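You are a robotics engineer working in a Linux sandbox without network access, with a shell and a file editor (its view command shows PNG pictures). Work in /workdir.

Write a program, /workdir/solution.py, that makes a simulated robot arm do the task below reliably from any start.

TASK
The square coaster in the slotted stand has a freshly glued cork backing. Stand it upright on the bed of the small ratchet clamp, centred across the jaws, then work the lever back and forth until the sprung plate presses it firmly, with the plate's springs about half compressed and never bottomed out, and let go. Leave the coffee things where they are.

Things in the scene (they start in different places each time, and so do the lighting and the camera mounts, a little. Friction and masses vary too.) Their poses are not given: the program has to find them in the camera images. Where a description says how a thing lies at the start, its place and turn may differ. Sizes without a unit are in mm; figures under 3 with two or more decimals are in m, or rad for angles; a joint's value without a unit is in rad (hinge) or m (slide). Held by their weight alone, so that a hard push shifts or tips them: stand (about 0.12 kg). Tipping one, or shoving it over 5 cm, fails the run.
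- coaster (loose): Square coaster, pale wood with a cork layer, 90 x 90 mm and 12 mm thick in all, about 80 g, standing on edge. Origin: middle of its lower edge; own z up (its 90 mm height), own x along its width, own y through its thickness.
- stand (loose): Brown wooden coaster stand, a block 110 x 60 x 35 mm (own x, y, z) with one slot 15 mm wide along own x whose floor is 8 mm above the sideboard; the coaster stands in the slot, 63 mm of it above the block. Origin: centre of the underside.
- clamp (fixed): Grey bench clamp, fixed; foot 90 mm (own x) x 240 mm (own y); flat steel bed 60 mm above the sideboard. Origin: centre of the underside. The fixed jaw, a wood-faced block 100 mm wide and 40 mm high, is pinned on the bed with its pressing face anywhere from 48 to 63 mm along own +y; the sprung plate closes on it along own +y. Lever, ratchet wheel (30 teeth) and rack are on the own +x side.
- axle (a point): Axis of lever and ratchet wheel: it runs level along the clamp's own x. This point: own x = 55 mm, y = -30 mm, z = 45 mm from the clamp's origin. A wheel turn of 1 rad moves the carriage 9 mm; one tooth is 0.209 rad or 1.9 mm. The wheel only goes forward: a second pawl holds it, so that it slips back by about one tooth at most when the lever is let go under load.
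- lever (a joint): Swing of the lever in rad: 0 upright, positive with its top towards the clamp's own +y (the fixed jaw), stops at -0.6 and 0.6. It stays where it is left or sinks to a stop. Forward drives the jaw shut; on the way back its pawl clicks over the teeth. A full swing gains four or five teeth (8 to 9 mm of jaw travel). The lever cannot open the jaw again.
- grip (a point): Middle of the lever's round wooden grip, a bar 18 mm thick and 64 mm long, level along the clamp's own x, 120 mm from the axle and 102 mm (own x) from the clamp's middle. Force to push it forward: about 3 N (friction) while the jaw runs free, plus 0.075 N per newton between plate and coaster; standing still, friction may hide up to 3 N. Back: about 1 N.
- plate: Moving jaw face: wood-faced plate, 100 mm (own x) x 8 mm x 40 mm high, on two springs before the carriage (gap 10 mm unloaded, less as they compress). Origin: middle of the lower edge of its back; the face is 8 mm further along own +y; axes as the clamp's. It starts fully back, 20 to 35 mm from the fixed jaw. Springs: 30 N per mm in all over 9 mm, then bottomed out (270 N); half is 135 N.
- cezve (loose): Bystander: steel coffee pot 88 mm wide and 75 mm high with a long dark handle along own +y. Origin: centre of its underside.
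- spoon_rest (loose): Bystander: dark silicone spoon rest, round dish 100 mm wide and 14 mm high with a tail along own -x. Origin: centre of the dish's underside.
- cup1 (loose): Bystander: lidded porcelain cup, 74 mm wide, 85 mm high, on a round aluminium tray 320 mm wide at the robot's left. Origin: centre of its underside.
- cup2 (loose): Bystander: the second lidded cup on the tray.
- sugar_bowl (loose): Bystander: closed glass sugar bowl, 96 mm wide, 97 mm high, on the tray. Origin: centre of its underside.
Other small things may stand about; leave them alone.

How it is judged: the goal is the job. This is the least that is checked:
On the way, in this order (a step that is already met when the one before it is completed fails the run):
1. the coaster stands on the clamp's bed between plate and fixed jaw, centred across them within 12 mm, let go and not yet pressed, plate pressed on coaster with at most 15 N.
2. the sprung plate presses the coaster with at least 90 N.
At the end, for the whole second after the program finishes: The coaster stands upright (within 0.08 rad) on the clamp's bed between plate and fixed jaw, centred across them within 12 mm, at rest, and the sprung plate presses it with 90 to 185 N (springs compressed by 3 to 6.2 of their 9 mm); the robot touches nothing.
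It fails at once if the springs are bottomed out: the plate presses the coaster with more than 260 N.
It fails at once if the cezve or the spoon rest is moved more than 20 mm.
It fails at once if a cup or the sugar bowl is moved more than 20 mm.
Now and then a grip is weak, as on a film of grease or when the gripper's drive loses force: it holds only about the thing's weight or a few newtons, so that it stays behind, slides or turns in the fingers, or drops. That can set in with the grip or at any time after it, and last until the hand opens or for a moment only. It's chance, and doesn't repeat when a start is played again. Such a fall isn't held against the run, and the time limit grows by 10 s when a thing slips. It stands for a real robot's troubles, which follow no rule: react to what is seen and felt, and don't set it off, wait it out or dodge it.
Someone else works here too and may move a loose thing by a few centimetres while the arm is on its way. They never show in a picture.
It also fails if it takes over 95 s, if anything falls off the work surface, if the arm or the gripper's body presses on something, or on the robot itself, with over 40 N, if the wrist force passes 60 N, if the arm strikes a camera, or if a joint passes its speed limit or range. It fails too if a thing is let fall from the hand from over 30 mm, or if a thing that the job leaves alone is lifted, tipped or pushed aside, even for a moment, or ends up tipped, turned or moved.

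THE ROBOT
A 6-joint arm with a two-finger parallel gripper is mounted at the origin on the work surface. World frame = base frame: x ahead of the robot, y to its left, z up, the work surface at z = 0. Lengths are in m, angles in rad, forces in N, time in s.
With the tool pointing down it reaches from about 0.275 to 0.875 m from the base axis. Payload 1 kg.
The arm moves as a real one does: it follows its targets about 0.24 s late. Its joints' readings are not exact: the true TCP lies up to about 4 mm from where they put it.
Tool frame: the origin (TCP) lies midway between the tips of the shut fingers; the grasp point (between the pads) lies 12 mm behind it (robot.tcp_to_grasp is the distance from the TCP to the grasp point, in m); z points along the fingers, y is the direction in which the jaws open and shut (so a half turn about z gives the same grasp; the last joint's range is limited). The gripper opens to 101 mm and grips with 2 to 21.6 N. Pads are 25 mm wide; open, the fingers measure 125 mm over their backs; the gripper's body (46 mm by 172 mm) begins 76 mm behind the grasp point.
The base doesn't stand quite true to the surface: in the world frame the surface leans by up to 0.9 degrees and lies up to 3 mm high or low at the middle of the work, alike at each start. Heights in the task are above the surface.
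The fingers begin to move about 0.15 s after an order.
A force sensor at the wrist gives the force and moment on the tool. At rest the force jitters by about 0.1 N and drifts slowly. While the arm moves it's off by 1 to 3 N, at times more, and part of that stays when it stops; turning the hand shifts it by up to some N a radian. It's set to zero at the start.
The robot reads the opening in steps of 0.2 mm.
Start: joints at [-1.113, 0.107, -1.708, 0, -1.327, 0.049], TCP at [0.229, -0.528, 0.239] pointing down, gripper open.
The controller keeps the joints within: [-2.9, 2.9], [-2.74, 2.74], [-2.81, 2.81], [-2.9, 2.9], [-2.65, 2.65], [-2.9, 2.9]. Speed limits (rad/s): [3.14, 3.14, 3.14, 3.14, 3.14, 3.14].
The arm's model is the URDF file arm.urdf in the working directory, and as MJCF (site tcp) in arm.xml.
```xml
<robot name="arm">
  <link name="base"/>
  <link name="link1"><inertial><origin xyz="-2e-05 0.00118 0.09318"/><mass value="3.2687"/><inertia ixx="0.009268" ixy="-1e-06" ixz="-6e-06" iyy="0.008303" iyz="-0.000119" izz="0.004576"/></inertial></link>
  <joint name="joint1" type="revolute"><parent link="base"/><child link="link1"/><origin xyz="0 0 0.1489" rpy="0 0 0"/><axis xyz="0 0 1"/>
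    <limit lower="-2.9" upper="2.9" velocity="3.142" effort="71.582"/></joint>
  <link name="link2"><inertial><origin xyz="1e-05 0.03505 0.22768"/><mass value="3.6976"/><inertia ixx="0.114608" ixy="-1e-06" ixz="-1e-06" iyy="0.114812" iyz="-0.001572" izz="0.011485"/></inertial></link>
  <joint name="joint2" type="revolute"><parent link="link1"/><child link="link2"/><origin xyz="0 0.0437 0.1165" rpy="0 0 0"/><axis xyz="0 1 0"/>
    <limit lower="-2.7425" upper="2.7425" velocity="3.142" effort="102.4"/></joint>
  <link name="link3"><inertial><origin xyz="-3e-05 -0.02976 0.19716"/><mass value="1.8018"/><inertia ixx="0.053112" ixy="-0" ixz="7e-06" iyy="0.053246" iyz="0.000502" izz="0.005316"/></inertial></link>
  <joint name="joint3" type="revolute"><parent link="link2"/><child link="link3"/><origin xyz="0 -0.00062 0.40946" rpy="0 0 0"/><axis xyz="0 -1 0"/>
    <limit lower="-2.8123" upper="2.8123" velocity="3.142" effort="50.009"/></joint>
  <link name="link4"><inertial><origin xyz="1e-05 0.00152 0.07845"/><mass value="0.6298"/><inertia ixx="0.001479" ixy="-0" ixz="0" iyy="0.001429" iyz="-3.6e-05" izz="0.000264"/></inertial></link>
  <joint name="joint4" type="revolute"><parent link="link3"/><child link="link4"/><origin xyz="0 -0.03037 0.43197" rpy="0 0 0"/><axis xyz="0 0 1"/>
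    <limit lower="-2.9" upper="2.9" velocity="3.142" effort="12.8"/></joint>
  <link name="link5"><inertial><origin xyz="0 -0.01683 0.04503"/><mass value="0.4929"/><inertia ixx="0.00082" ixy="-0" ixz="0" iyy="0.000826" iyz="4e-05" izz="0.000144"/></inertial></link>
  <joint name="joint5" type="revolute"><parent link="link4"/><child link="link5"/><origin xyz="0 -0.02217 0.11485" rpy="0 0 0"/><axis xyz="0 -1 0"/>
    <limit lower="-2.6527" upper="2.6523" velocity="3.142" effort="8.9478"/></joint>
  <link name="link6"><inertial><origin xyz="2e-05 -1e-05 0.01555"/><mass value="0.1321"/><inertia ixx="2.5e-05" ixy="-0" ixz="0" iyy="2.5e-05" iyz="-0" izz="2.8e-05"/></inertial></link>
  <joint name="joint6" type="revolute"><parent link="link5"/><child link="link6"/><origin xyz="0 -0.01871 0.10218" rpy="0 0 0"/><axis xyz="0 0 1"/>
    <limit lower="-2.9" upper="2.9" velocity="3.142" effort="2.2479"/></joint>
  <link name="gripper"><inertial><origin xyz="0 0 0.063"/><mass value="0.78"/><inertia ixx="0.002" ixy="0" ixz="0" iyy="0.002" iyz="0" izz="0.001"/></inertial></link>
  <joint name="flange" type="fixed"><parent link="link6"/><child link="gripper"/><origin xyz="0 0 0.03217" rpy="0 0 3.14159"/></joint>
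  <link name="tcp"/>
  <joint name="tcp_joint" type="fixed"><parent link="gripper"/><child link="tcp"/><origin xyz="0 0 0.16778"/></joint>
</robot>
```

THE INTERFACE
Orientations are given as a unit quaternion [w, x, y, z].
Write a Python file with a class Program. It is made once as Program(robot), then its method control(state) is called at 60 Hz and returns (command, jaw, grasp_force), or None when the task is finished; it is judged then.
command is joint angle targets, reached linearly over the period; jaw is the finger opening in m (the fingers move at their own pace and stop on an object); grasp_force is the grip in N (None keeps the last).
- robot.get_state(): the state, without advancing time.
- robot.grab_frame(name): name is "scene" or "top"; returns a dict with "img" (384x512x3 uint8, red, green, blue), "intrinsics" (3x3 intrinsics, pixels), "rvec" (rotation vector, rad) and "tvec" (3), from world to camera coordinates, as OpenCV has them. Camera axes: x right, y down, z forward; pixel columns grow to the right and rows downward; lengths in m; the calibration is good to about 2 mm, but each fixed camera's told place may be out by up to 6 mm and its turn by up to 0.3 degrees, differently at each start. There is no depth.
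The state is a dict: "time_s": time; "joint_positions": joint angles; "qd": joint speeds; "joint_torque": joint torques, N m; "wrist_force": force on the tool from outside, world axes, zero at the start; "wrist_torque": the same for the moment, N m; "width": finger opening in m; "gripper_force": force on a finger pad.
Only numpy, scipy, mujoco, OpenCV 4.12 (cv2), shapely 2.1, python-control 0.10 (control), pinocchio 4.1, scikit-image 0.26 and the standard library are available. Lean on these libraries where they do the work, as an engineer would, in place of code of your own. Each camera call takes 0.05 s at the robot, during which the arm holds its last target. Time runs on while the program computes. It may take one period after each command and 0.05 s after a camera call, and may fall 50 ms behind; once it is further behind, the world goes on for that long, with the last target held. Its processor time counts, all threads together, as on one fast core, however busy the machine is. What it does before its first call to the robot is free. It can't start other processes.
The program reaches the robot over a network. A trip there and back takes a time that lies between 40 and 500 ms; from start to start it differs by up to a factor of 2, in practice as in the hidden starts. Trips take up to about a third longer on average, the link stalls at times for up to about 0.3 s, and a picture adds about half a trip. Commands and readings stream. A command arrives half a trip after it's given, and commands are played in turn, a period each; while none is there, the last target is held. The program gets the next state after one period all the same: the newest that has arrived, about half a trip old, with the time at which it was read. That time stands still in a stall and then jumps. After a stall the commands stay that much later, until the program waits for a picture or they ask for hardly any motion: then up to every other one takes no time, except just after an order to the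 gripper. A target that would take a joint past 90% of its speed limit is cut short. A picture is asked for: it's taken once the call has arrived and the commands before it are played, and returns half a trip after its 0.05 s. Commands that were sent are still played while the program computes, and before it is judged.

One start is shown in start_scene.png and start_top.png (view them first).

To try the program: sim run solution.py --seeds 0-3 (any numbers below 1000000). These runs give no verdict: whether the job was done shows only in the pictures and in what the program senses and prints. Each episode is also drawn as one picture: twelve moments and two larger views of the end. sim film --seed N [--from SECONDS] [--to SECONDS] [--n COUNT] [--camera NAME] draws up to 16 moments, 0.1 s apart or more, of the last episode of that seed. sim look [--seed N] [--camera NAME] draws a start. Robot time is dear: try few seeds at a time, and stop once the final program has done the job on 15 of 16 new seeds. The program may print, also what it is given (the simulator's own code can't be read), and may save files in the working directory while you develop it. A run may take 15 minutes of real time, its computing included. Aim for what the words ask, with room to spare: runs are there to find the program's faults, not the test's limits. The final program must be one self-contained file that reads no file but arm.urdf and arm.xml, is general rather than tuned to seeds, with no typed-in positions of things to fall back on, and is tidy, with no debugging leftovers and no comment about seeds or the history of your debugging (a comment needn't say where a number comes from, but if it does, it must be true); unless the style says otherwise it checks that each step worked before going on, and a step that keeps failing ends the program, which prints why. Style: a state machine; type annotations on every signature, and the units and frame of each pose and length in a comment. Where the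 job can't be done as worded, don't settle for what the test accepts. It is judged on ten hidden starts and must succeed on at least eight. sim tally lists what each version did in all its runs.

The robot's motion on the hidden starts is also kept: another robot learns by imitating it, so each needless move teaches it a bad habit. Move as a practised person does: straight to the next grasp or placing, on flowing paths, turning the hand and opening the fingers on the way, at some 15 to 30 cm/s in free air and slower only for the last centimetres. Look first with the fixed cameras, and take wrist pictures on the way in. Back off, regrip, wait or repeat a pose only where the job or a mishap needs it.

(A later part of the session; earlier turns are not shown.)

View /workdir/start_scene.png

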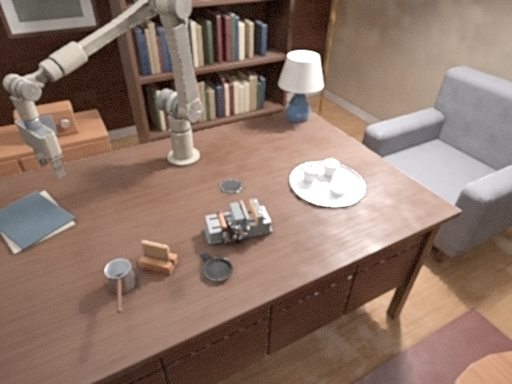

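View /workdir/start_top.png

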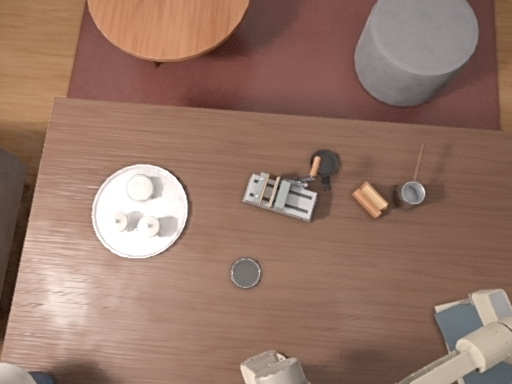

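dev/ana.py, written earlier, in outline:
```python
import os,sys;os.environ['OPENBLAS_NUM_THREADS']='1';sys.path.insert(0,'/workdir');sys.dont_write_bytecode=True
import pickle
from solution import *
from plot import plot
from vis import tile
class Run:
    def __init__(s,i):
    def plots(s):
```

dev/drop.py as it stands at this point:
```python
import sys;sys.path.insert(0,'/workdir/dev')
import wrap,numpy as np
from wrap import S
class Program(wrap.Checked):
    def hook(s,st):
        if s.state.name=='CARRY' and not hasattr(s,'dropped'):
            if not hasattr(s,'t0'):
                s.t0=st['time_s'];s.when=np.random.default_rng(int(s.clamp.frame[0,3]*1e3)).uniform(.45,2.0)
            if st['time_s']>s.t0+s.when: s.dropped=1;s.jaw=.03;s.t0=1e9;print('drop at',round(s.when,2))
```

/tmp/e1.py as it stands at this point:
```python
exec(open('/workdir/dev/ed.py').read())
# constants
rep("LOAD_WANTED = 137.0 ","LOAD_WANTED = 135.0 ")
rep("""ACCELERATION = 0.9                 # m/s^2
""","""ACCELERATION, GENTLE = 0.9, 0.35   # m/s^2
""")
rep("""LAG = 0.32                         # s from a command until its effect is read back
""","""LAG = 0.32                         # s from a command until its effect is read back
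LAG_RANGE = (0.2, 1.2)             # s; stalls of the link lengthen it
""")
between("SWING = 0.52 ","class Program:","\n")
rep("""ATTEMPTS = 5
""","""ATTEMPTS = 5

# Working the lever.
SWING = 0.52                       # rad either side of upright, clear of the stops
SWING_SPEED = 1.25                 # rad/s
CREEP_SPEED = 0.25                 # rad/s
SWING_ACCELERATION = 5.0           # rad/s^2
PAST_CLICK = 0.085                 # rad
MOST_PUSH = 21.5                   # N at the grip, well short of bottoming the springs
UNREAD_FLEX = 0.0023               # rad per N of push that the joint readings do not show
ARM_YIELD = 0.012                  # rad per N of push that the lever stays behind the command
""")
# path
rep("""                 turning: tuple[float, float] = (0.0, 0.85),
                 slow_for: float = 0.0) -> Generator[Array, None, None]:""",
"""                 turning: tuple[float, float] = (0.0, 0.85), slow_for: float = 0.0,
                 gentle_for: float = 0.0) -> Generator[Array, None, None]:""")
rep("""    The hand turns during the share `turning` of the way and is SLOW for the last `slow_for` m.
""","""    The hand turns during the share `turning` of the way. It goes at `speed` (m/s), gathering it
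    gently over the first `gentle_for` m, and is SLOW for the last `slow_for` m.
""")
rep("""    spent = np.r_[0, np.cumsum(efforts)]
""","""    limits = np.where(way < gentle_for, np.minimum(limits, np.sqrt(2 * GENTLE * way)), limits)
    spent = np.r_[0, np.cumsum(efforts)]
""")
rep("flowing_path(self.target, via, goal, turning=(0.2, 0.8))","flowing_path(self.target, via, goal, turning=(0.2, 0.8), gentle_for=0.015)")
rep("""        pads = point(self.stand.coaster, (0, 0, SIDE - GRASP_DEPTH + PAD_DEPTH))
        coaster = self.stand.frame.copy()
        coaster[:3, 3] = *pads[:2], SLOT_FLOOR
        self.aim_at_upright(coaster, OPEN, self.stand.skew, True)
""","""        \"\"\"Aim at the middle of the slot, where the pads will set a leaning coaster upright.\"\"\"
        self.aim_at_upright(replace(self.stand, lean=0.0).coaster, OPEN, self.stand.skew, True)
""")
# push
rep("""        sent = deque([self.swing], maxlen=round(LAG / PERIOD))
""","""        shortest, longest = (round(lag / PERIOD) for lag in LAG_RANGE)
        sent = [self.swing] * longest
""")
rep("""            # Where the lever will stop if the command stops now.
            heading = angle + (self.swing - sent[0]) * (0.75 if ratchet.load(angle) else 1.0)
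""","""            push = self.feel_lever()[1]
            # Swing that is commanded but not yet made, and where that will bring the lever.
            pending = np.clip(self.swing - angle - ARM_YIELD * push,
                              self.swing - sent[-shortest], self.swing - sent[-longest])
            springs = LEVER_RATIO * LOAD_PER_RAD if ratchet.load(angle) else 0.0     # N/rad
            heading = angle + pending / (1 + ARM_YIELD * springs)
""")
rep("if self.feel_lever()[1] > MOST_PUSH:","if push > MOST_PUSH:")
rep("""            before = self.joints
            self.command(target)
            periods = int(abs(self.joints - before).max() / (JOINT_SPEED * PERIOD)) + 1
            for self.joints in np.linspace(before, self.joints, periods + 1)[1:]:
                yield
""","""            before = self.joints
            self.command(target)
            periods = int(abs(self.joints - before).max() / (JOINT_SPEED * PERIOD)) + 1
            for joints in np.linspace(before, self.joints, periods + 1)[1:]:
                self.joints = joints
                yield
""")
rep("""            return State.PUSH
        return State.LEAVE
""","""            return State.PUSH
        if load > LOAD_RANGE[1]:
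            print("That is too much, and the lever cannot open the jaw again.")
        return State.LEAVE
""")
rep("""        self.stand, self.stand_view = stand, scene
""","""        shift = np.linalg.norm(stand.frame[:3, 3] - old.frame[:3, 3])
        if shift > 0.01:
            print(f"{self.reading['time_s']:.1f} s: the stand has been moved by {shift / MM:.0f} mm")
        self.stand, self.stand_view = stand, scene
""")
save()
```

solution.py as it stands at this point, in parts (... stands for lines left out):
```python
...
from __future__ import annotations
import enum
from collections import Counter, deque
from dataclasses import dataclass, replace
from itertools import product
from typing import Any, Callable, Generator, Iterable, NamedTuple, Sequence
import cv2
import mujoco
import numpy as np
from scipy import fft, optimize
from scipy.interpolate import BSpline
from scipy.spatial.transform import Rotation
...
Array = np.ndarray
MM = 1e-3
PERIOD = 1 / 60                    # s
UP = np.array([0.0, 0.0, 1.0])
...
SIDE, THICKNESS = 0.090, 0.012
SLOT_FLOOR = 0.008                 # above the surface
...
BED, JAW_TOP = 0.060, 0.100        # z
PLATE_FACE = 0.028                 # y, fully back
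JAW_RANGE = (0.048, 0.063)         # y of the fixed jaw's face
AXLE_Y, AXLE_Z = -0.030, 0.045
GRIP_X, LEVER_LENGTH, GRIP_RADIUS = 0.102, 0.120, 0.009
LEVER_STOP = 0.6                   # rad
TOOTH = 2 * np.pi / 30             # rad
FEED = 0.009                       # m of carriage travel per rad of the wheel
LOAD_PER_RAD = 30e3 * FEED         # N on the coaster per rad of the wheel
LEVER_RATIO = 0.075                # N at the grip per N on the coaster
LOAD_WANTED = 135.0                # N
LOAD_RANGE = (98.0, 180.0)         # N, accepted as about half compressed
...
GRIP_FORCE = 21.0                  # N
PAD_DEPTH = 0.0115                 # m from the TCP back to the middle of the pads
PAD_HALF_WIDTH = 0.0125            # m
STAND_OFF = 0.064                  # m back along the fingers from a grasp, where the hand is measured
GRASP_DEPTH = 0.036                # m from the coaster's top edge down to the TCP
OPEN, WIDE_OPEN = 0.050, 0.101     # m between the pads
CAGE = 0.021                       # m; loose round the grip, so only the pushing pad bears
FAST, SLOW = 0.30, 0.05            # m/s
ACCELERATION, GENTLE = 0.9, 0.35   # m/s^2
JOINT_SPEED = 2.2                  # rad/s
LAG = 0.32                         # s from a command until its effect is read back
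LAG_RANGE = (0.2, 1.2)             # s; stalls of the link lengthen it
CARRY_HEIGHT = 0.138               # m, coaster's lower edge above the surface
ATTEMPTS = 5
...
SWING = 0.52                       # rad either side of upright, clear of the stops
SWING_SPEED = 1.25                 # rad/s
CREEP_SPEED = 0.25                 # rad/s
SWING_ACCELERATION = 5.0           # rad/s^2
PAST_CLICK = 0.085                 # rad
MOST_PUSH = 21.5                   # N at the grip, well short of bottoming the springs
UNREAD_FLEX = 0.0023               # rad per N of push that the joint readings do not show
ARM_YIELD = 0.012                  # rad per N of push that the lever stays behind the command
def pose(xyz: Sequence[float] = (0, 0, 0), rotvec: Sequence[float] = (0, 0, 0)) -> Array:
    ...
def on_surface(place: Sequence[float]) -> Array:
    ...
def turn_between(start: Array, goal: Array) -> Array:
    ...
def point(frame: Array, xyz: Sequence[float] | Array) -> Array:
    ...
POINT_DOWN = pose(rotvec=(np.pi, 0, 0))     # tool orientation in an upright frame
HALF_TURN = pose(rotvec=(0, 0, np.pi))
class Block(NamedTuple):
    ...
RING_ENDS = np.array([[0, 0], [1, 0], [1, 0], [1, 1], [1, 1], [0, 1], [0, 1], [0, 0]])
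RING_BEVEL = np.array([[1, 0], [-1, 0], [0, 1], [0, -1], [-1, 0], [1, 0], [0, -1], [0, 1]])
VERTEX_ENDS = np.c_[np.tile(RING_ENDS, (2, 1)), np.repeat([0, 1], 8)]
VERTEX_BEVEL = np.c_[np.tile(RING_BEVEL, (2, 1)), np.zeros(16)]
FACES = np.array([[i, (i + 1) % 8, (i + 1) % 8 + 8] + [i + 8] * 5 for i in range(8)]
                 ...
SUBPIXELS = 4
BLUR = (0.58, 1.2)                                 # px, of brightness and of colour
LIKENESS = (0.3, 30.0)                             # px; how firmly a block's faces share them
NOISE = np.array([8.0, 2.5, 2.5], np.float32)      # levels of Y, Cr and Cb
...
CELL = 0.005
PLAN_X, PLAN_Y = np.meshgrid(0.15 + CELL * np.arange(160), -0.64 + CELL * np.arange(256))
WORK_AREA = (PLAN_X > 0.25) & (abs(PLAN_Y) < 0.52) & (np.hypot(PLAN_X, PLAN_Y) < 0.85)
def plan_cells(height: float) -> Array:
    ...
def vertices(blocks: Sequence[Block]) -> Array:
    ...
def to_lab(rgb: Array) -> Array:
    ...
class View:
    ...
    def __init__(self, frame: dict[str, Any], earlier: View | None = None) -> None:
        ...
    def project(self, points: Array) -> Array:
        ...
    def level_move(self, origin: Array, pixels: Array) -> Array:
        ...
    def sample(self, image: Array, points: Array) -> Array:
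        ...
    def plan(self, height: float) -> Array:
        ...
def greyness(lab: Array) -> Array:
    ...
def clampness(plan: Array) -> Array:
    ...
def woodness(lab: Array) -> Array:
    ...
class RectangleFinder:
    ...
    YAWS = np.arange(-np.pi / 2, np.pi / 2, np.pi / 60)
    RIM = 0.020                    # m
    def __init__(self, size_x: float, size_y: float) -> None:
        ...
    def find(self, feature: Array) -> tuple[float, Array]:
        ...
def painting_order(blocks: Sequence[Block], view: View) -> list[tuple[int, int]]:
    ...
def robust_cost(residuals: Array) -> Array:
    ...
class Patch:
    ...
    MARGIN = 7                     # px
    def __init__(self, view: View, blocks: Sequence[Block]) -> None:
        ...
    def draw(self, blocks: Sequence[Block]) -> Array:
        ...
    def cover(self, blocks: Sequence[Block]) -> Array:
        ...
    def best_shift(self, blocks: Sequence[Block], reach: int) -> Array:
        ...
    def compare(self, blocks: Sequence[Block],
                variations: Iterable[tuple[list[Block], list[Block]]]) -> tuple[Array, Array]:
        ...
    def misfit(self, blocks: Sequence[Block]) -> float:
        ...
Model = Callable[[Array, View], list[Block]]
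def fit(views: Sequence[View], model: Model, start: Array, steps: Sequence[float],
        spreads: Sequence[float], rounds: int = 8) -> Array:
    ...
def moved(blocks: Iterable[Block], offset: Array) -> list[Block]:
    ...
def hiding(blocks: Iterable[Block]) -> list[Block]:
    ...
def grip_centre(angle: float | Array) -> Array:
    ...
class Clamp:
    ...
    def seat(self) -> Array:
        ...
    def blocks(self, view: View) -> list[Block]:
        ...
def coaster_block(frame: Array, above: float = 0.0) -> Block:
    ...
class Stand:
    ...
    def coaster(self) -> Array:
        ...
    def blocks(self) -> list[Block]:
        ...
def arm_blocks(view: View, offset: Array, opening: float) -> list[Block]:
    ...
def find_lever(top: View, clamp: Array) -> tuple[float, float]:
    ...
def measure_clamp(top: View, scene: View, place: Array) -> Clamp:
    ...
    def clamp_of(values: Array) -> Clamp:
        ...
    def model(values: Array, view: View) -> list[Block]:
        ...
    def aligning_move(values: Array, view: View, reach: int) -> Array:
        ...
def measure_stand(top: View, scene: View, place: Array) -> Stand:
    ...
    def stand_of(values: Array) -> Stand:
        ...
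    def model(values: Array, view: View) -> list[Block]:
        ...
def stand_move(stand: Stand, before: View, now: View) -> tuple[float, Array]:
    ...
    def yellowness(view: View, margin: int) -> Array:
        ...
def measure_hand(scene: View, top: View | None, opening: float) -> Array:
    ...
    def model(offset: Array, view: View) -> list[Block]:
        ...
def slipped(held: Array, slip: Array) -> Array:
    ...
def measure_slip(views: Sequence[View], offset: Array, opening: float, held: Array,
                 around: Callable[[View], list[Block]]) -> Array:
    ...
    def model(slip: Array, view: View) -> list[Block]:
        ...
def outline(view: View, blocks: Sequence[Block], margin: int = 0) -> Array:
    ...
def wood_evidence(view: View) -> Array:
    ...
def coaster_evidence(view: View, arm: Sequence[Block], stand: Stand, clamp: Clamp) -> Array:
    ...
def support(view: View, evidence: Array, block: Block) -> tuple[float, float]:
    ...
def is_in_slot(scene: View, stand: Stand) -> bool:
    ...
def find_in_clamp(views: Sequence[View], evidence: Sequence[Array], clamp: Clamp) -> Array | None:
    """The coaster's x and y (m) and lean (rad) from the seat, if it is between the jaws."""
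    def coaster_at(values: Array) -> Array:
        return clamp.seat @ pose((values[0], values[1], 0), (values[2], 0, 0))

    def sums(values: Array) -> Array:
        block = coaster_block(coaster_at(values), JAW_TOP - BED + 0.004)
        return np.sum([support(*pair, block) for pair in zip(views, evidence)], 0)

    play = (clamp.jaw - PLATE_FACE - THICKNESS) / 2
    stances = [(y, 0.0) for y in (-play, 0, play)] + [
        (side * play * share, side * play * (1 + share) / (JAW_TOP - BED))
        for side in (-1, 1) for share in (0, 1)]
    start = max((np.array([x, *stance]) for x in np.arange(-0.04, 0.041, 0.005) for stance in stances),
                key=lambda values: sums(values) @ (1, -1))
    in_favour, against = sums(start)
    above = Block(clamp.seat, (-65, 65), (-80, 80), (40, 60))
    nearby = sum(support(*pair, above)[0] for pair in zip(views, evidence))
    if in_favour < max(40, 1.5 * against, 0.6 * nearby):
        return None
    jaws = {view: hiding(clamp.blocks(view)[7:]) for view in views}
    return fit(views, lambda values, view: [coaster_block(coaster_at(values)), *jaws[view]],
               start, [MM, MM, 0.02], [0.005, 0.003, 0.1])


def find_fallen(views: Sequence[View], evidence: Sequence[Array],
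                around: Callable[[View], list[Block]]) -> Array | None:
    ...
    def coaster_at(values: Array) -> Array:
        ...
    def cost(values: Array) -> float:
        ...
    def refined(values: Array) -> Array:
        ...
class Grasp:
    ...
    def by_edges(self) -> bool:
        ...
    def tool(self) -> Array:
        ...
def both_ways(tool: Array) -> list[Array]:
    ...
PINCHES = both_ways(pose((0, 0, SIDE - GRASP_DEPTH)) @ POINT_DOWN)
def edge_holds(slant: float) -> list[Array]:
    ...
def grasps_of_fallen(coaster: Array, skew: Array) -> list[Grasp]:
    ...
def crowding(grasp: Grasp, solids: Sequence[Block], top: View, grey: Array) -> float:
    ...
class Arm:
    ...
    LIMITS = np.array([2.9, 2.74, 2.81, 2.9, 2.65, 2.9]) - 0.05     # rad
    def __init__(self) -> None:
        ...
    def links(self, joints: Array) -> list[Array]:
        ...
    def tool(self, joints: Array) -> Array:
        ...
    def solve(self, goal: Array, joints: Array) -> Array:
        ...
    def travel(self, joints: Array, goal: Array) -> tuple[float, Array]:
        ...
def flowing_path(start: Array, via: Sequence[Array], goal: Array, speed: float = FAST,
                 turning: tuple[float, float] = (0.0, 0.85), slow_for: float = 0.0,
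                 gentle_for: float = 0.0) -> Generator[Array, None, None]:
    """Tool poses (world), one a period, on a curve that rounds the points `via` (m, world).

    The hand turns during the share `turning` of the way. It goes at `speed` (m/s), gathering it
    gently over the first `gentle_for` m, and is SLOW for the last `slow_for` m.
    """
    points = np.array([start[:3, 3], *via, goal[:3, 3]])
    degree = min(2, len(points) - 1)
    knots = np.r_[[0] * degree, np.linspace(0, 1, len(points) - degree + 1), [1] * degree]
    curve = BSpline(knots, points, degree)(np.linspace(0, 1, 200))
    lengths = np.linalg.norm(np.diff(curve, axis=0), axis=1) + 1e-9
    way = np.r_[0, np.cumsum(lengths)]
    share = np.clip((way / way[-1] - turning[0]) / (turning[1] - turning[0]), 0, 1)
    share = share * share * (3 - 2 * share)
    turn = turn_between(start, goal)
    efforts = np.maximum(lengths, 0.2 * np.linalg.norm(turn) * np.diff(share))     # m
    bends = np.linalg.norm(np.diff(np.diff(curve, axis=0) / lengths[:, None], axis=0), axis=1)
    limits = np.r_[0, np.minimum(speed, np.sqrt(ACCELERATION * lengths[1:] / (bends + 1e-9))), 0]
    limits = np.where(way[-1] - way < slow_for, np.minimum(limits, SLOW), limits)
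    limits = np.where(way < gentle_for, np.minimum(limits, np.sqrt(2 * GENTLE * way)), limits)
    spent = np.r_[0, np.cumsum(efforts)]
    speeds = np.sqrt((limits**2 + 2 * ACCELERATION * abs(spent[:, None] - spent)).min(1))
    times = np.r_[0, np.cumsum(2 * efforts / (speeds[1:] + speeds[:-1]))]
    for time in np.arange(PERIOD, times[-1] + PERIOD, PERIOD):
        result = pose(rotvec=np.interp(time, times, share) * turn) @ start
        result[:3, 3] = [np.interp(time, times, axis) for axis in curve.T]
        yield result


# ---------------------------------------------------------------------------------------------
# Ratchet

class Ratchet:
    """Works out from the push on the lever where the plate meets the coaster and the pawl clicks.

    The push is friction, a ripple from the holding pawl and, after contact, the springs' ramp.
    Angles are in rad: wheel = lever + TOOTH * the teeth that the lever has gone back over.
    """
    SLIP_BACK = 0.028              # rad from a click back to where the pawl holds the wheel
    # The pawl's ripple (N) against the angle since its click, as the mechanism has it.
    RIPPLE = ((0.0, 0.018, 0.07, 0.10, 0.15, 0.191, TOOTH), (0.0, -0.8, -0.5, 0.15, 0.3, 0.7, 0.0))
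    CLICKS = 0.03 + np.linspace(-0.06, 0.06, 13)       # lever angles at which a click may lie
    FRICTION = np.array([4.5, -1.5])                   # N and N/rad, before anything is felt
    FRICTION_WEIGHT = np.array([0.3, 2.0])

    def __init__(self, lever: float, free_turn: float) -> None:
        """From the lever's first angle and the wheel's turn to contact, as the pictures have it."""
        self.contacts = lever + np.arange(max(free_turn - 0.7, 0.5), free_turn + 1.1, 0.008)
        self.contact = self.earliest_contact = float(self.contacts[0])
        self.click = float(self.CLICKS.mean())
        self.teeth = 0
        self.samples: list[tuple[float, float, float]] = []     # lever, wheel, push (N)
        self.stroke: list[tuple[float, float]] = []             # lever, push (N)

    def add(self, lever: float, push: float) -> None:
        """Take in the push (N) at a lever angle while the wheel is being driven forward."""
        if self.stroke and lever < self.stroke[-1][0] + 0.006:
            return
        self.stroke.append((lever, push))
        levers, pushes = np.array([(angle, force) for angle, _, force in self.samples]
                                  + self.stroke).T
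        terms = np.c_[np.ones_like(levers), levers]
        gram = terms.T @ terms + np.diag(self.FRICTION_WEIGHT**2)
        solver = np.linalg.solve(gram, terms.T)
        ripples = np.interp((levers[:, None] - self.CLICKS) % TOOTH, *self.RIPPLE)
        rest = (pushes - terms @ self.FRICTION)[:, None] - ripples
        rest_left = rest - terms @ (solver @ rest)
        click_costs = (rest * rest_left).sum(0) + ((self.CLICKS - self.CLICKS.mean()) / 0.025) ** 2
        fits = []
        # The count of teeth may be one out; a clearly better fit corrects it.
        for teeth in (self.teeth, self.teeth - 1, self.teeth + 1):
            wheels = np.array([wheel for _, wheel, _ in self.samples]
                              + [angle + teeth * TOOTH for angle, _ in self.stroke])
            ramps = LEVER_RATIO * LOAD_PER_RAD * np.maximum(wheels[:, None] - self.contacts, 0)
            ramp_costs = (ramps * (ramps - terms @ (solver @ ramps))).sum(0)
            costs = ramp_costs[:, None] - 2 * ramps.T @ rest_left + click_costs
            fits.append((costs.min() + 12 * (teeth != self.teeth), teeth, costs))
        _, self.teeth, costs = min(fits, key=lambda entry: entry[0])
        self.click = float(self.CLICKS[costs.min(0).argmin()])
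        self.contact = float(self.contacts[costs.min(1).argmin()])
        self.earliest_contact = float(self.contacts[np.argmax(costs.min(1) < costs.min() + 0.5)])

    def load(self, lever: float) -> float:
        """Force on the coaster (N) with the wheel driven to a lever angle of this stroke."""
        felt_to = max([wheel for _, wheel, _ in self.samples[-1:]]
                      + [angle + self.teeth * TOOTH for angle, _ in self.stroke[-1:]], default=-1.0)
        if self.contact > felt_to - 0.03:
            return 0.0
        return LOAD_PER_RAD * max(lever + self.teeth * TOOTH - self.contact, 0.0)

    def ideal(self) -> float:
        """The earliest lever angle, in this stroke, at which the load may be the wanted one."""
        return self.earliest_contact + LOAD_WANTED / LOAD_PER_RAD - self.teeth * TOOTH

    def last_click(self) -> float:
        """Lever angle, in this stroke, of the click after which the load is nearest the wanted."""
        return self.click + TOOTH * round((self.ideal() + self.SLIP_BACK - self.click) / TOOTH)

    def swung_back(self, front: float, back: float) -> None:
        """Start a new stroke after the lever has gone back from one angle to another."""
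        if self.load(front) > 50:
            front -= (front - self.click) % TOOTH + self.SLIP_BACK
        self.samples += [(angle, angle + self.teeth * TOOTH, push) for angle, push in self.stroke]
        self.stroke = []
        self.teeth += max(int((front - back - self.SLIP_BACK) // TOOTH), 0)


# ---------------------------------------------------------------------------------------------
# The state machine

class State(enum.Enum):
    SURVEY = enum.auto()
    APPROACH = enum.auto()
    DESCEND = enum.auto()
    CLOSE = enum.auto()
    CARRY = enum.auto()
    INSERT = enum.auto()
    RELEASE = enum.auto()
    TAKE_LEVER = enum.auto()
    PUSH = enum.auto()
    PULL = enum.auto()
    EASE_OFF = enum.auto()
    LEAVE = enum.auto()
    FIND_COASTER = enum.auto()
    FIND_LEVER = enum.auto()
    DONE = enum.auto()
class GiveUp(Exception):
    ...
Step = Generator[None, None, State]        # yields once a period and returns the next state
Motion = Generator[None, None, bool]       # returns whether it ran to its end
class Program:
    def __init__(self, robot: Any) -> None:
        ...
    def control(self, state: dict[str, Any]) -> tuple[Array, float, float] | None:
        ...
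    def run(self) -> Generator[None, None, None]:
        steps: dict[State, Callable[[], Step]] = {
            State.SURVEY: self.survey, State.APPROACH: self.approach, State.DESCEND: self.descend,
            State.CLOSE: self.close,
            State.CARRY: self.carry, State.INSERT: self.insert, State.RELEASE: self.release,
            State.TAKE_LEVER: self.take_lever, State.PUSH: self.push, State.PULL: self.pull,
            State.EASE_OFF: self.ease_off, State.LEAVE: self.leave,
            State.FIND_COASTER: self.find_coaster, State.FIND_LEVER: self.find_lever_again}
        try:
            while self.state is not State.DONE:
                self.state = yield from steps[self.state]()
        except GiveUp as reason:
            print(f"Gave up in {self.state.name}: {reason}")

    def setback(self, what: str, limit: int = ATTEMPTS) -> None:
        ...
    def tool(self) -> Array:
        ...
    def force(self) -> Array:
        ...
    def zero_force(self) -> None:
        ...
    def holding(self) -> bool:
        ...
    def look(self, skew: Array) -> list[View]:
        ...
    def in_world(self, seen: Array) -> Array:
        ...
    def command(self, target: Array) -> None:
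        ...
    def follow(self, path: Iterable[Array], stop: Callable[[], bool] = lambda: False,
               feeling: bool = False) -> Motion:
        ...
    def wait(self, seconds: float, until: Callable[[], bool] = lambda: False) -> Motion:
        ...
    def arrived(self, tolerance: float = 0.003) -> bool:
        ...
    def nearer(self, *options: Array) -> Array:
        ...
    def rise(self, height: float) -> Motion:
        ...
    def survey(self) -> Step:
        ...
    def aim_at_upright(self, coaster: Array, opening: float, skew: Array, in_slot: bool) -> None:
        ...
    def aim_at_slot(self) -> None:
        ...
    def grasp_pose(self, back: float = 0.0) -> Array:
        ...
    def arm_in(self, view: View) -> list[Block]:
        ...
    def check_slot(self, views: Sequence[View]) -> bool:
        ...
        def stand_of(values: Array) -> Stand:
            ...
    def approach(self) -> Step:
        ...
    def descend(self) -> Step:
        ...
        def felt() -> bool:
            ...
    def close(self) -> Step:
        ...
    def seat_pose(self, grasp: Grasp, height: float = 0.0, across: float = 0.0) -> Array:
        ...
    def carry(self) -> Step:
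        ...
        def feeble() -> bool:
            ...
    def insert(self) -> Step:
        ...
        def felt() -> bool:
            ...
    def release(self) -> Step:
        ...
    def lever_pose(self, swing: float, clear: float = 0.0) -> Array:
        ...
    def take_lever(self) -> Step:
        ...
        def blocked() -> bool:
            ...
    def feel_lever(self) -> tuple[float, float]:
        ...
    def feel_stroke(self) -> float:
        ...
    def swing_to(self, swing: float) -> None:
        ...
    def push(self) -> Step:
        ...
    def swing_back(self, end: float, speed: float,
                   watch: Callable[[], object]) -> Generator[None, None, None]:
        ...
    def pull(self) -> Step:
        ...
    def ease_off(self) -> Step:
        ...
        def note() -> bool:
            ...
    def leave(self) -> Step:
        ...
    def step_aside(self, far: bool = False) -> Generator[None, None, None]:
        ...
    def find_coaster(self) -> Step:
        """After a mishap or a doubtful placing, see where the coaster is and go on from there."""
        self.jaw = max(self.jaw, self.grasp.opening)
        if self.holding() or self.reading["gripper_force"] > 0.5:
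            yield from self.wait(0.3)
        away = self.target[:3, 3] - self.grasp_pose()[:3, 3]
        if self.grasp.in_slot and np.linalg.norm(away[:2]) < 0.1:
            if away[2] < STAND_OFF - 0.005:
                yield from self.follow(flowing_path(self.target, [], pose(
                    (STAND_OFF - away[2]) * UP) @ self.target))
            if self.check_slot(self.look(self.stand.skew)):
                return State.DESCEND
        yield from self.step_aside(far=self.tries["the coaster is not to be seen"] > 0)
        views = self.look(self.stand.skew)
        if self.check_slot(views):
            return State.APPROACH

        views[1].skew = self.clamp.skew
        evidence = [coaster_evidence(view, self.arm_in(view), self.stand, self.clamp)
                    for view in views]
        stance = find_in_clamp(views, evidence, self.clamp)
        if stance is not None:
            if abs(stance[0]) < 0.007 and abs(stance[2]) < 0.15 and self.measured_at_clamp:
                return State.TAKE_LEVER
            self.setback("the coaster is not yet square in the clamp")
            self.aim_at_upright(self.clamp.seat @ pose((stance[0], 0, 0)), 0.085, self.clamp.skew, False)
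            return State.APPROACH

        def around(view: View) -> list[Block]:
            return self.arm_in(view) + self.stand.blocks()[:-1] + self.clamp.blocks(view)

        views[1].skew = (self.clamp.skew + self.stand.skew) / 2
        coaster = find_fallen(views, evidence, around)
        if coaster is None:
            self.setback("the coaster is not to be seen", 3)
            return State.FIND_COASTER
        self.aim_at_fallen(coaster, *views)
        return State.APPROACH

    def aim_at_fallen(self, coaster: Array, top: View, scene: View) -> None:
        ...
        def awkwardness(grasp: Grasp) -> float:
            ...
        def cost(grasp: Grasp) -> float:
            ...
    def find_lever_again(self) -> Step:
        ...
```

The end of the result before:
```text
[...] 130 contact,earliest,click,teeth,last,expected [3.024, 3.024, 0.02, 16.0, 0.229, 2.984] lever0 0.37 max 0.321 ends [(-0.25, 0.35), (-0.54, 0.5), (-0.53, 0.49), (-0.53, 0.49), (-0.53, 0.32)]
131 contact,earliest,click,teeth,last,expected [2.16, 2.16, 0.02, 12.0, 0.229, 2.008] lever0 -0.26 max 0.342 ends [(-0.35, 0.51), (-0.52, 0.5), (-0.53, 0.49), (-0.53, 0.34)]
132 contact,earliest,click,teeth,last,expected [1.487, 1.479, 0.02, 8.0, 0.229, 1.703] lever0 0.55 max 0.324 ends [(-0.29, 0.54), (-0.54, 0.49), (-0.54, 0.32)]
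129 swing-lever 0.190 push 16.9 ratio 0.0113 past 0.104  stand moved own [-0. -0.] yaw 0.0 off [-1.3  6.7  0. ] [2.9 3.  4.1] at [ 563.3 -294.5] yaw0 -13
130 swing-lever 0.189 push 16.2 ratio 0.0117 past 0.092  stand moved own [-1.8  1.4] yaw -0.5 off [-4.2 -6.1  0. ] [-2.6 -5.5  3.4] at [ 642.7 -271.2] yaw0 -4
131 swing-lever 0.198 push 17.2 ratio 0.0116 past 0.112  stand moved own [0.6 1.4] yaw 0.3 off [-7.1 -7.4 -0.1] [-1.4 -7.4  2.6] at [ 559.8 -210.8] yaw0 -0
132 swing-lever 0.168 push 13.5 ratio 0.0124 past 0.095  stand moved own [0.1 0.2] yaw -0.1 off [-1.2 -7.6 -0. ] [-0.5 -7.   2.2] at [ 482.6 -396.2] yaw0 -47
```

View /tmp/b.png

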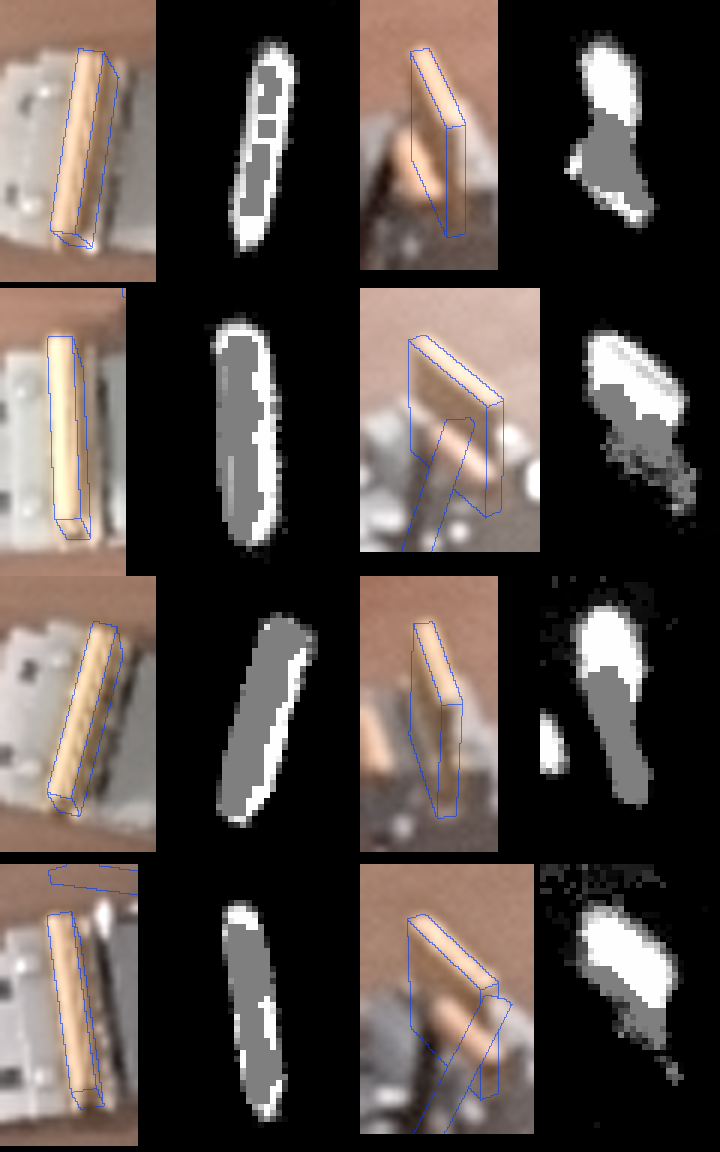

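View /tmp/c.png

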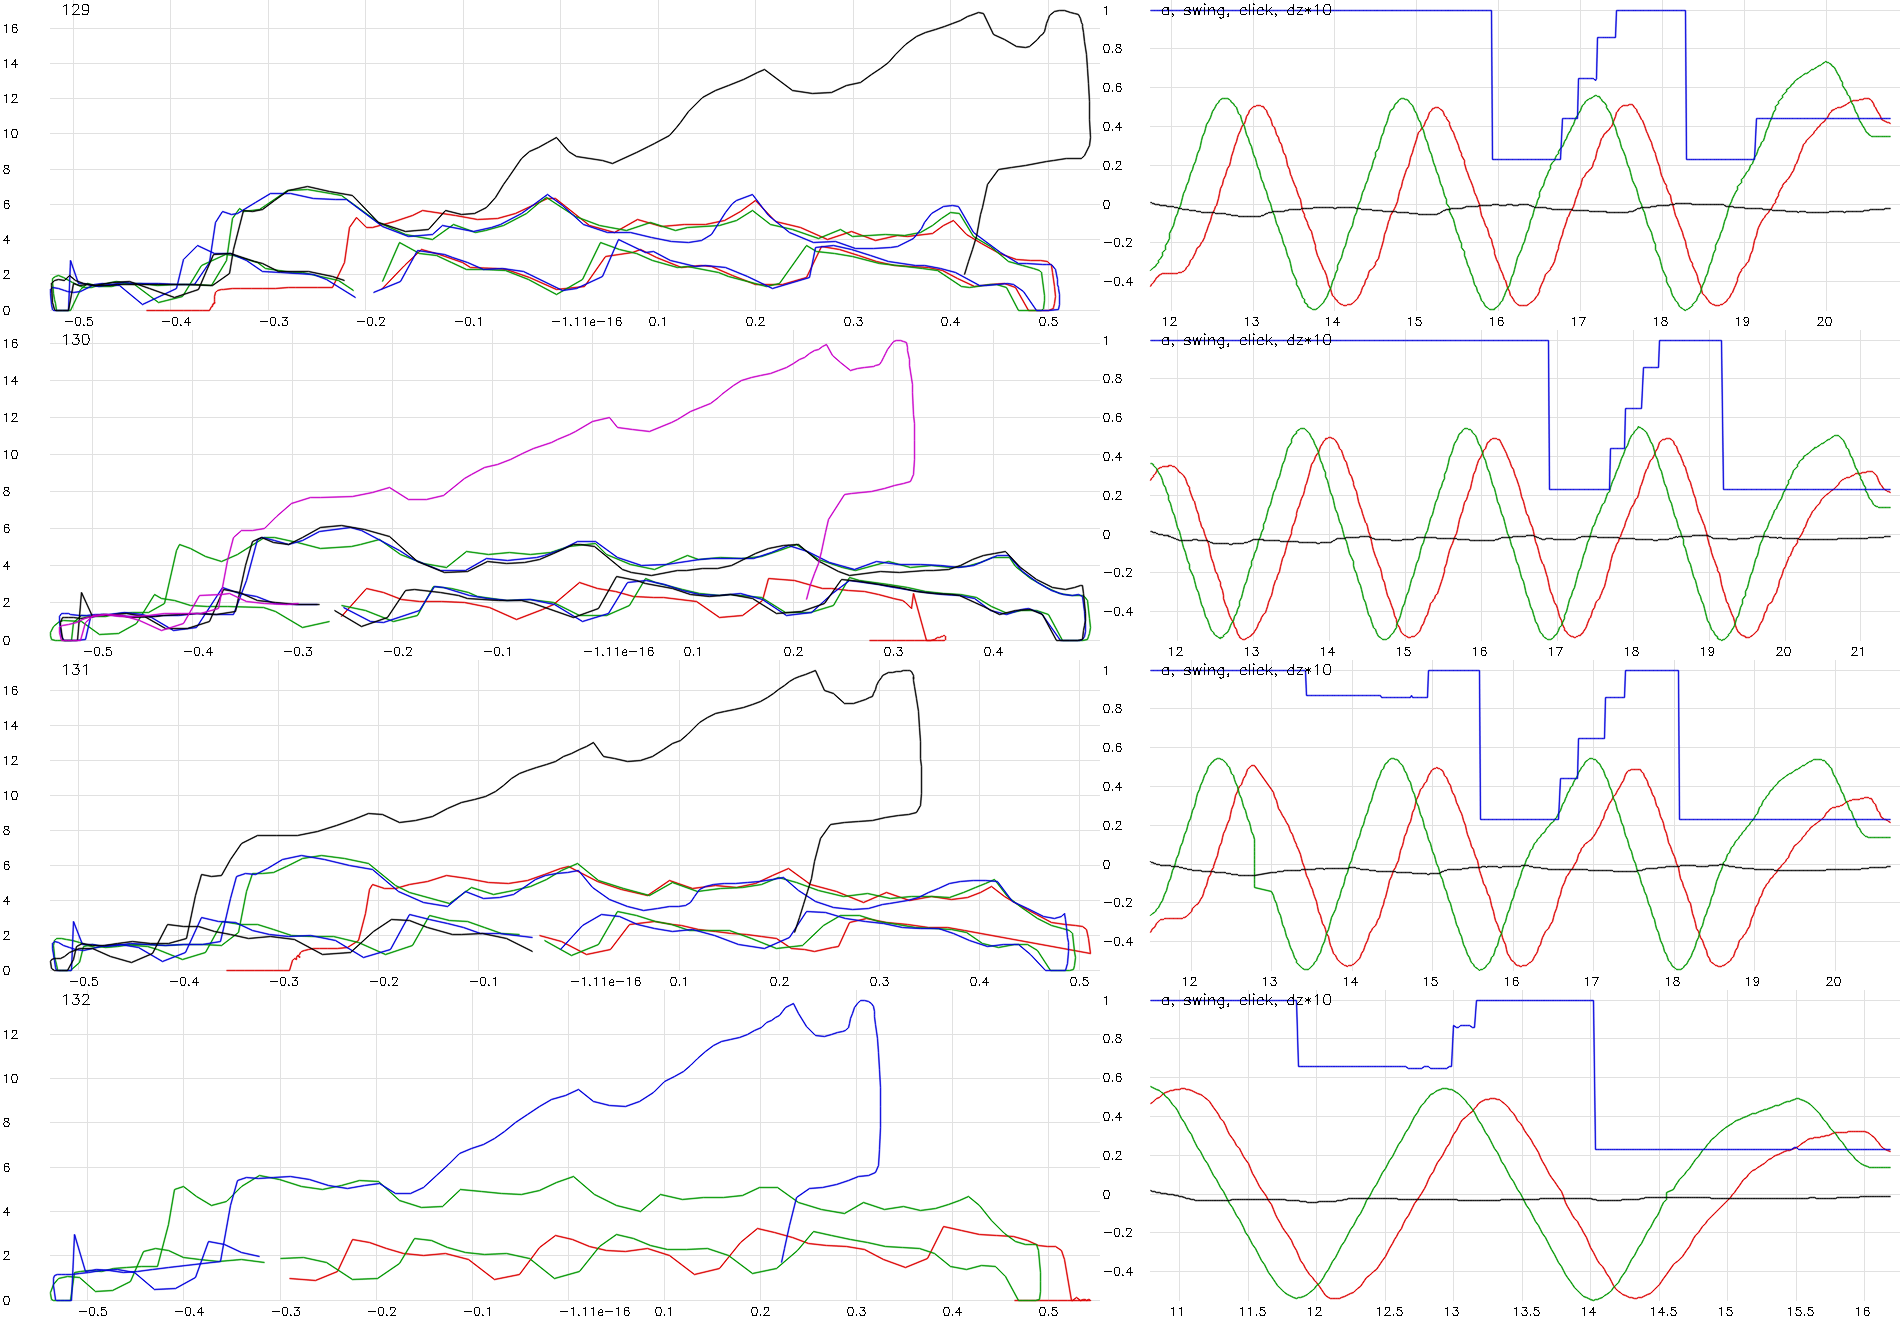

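```bash
cd /workdir/dev; cat > y7.py <<'E'
from ana import *
import inspect,solution
src=inspect.getsource(find_in_clamp).replace("    if in_favour < max","    print('   start',start*1e3,'for',round(in_favour),'against',round(against),'nearby',round(nearby))\n    if in_favour < max")
exec(src)
for i in map(int,sys.argv[1:]):
    r=Run(i);c=r.clamp
    for tag,vs,l in r.looks:
        if tag not in('FIND_COASTER','LEAVE','DONE') and not(vs is r.looks[-1][1] and 114<i<125):continue
        vs[1].skew=c.skew
        ev=[coaster_evidence(v,arm_blocks(v,l['off'],.05),r.stand,c) for v in vs]
        print(i,tag,end='');x=find_in_clamp(vs,ev,c)
        if x is not None: print('     ->',x*1e3)
E
python y7.py $(seq 115 132)
```

```text
115 FIND_COASTER   start [-0.  10.5  0. ] for 0 against 122 nearby 0
116 FIND_COASTER   start [40. -5.  0.] for 0 against 115 nearby 165
117 FIND_COASTER   start [  5.    0.  272.8] for 0 against 95 nearby 0
118 FIND_COASTER   start [  20.    -5.5 -275.7] for 313 against 50 nearby 876
119 FIND_COASTER   start [-5.  0.  0.] for 0 against 130 nearby 0
120 FIND_COASTER   start [ 15.    0.  188.1] for 0 against 356 nearby 1
121 FIND_COASTER   start [-10.    0.  110.1] for 0 against 131 nearby 0
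122 FIND_COASTER   start [ 40.    0.  158.6] for 0 against 213 nearby 0
123 FIND_COASTER   start [-15.    7.9   0. ] for 0 against 136 nearby 0
124 FIND_COASTER   start [5.  9.7 0. ] for 0 against 85 nearby 0
125 FIND_COASTER   start [  5.    0.  272.4] for 0 against 80 nearby 0
125 FIND_COASTER   start [  5.    0.  272.4] for 0 against 86 nearby 0
126 FIND_COASTER   start [  25.    -5.5 -275.8] for 332 against 44 nearby 860
126 FIND_COASTER   start [-0.  -5.5  0. ] for 96 against 6 nearby 109
     -> [-0.2 -1.8  2.6]
127 FIND_COASTER   start [-0.  10.6  0. ] for 0 against 115 nearby 0
128 FIND_COASTER   start [ 40.    0.  157.7] for 0 against 216 nearby 1
129 LEAVE   start [-0.  11.1  0. ] for 167 against 25 nearby 186
     -> [ -1.3   9.4 -26.5]
130 LEAVE   start [-0.  11.4  0. ] for 136 against 9 nearby 210
     -> [  1.7   7.5 -54.6]
131 LEAVE   start [-15.    9.8   0. ] for 96 against 12 nearby 162
132 LEAVE   start [-0.   4.7  0. ] for 138 against 20 nearby 161
     -> [ -0.1   2.8 -31.9]
```

```bash
cd /workdir && cat > /tmp/e2.py <<'E'
exec(open('/workdir/dev/ed.py').read())
rep("""    start = max((np.array([x, *stance]) for x in np.arange(-0.04, 0.041, 0.005) for stance in stances),
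                key=lambda values: sums(values) @ (1, -1))
""","""    # Where the wooden jaws leave the evidence open, the coaster is taken to be central.
    start = max((np.array([x, *stance]) for x, stance in product(np.arange(-8, 9) * 0.005, stances)),
                key=lambda values: sums(values) @ (1, -1) - 0.7 * abs(values[0]) / MM)
""")
rep("0.6 * nearby","0.5 * nearby")
rep("""        self.aim_at_fallen(coaster, *views)
""","""        self.setback("the coaster has to be picked up again")
        self.aim_at_fallen(coaster, *views)
""")
save()
E
python /tmp/e2.py; cd dev; python y7.py 116 118 126 129 130 131 132; cd ..; sim run dev/drop.py --seeds 10,14,16,18
```

```text
116 FIND_COASTER   start [5. 5. 0.] for 0 against 120 nearby 165
118 FIND_COASTER   start [  20.    -5.5 -275.7] for 313 against 50 nearby 876
126 FIND_COASTER   start [  25.    -5.5 -275.8] for 332 against 44 nearby 860
126 FIND_COASTER   start [ 0.  -5.5  0. ] for 96 against 6 nearby 109
     -> [-0.2 -1.8  2.6]
129 LEAVE   start [ 0.  11.1  0. ] for 167 against 25 nearby 186
     -> [ -1.3   9.4 -26.5]
130 LEAVE   start [ 0.  11.4  0. ] for 136 against 9 nearby 210
     -> [  1.7   7.5 -54.6]
131 LEAVE   start [0.  9.8 0. ] for 85 against 8 nearby 162
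     -> [ -1.8   9.5 -10.7]
132 LEAVE   start [0.  4.7 0. ] for 138 against 20 nearby 161
     -> [ -0.1   2.8 -31.9]
seed 10: ran (44.28 s, 1.39 s of it while the program computed)
  peaks (forces smoothed over 0.04 s; joint_speed as a share of its limit): {'wrist_N': 15.24, 'joint_speed': 0.54}
  printed:
    drop at 1.46
    5.7 s: the coaster slipped out of the fingers
    7.9 s: the coaster has to be picked up again
    14.2 s: the coaster slipped out of the fingers
    16.4 s: the coaster has to be picked up again
    The plate presses with about 134 N.
    done at 39.5 in clamp x,y mm, lean mrad [ -3.2   2.5 -22.5] expected y 4.826674013600474
    id 136 APPROACH@0.0 DESCEND@2.3 CLOSE@3.4 CARRY@3.9 FIND_COASTER@5.7 APPROACH@7.5 DESCEND@10.8 CLOSE@13.1 CARRY@13.5 FIND_COASTER@14.2 APPROACH@16.0 DESCEND@18.8 CLOSE@20.6 CARRY@20.9 INSERT@24.5 RELEASE@27.0 FIND_COASTER@27.6 TAKE_LEVER@29.9 PULL@33.0 PUSH@33.9 PULL@35.0 PUSH@36.1 EASE_OFF@37.9 LEAVE@38.7 DONE@42.6
seed 14: ran (39.07 s, 1.42 s of it while the program computed)
  peaks (forces smoothed over 0.04 s; joint_speed as a share of its limit): {'wrist_N': 28.57, 'joint_speed': 0.47}
  printed:
    drop at 1.69
    6.2 s: the coaster slipped out of the fingers
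    8.3 s: the coaster has to be picked up again
    The plate presses with about 121 N.
    done at 33.6 in clamp x,y mm, lean mrad [ -0.3   6.5 -22.2] expected y 7.568409904015957
    id 134 APPROACH@0.0 DESCEND@2.4 CLOSE@3.6 CARRY@4.1 FIND_COASTER@6.2 APPROACH@7.9 DESCEND@11.2 CLOSE@13.3 CARRY@13.7 INSERT@16.1 RELEASE@18.8 FIND_COASTER@19.3 TAKE_LEVER@21.2 PULL@25.1 PUSH@25.9 PULL@27.0 PUSH@28.1 PULL@29.3 PUSH@30.4 EASE_OFF@32.1 LEAVE@32.8 DONE@37.2
seed 16: ran (44.28 s, 1.48 s of it while the program computed)
  peaks (forces smoothed over 0.04 s; joint_speed as a share of its limit): {'wrist_N': 15.15, 'joint_speed': 0.62}
  printed:
    drop at 0.76
    5.1 s: the coaster slipped out of the fingers
    7.4 s: the coaster has to be picked up again
    19.6 s: the coaster is not yet square in the clamp
    24.0 s: the grip is weak
    The plate presses with about 131 N.
    done at 39.4 in clamp x,y mm, lean mrad [-6.8  2.8 -5. ] expected y 4.398039869677787
    id 133 APPROACH@0.0 DESCEND@2.6 CLOSE@3.5 CARRY@4.1 FIND_COASTER@5.1 APPROACH@7.1 DESCEND@9.8 CLOSE@11.7 CARRY@12.0 INSERT@14.5 RELEASE@17.1 FIND_COASTER@17.5 APPROACH@19.4 DESCEND@22.1 CLOSE@23.0 CARRY@23.8 CLOSE@24.3 CARRY@24.8 INSERT@25.6 RELEASE@27.8 FIND_COASTER@28.2 TAKE_LEVER@30.1 PULL@33.0 PUSH@33.9 PULL@34.9 PUSH@36.0 EASE_OFF@37.9 LEAVE@38.6 DONE@42.5
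seed 18: ran (37.6 s, 1.2 s of it while the program computed)
  peaks (forces smoothed over 0.04 s; joint_speed as a share of its limit): {'wrist_N': 14.29, 'joint_speed': 0.45}
  printed:
    drop at 1.46
    6.0 s: the coaster slipped out of the fingers
    8.0 s: the coaster has to be picked up again
    The plate presses with about 114 N.
    done at 32.7 in clamp x,y mm, lean mrad [-4.8  9.2 15.5] expected y 7.927976683153856
    id 135 APPROACH@0.0 DESCEND@2.3 CLOSE@3.6 CARRY@4.2 FIND_COASTER@6.0 APPROACH@7.7 DESCEND@10.5 CLOSE@12.3 CARRY@12.7 INSERT@15.6 RELEASE@18.2 FIND_COASTER@18.7 TAKE_LEVER@20.9 PUSH@23.6 PULL@24.2 PUSH@25.3 PULL@26.3 PUSH@27.4 PULL@28.7 PUSH@29.8 EASE_OFF@31.2 LEAVE@31.9 DONE@35.8
seed 10 drawn, picture: /workdir/pics/film_58_10.png
seed 14 drawn, picture: /workdir/pics/film_58_14.png
seed 16 drawn, picture: /workdir/pics/film_58_16.png
seed 18 drawn, picture: /workdir/pics/film_58_18.png
4 run
```

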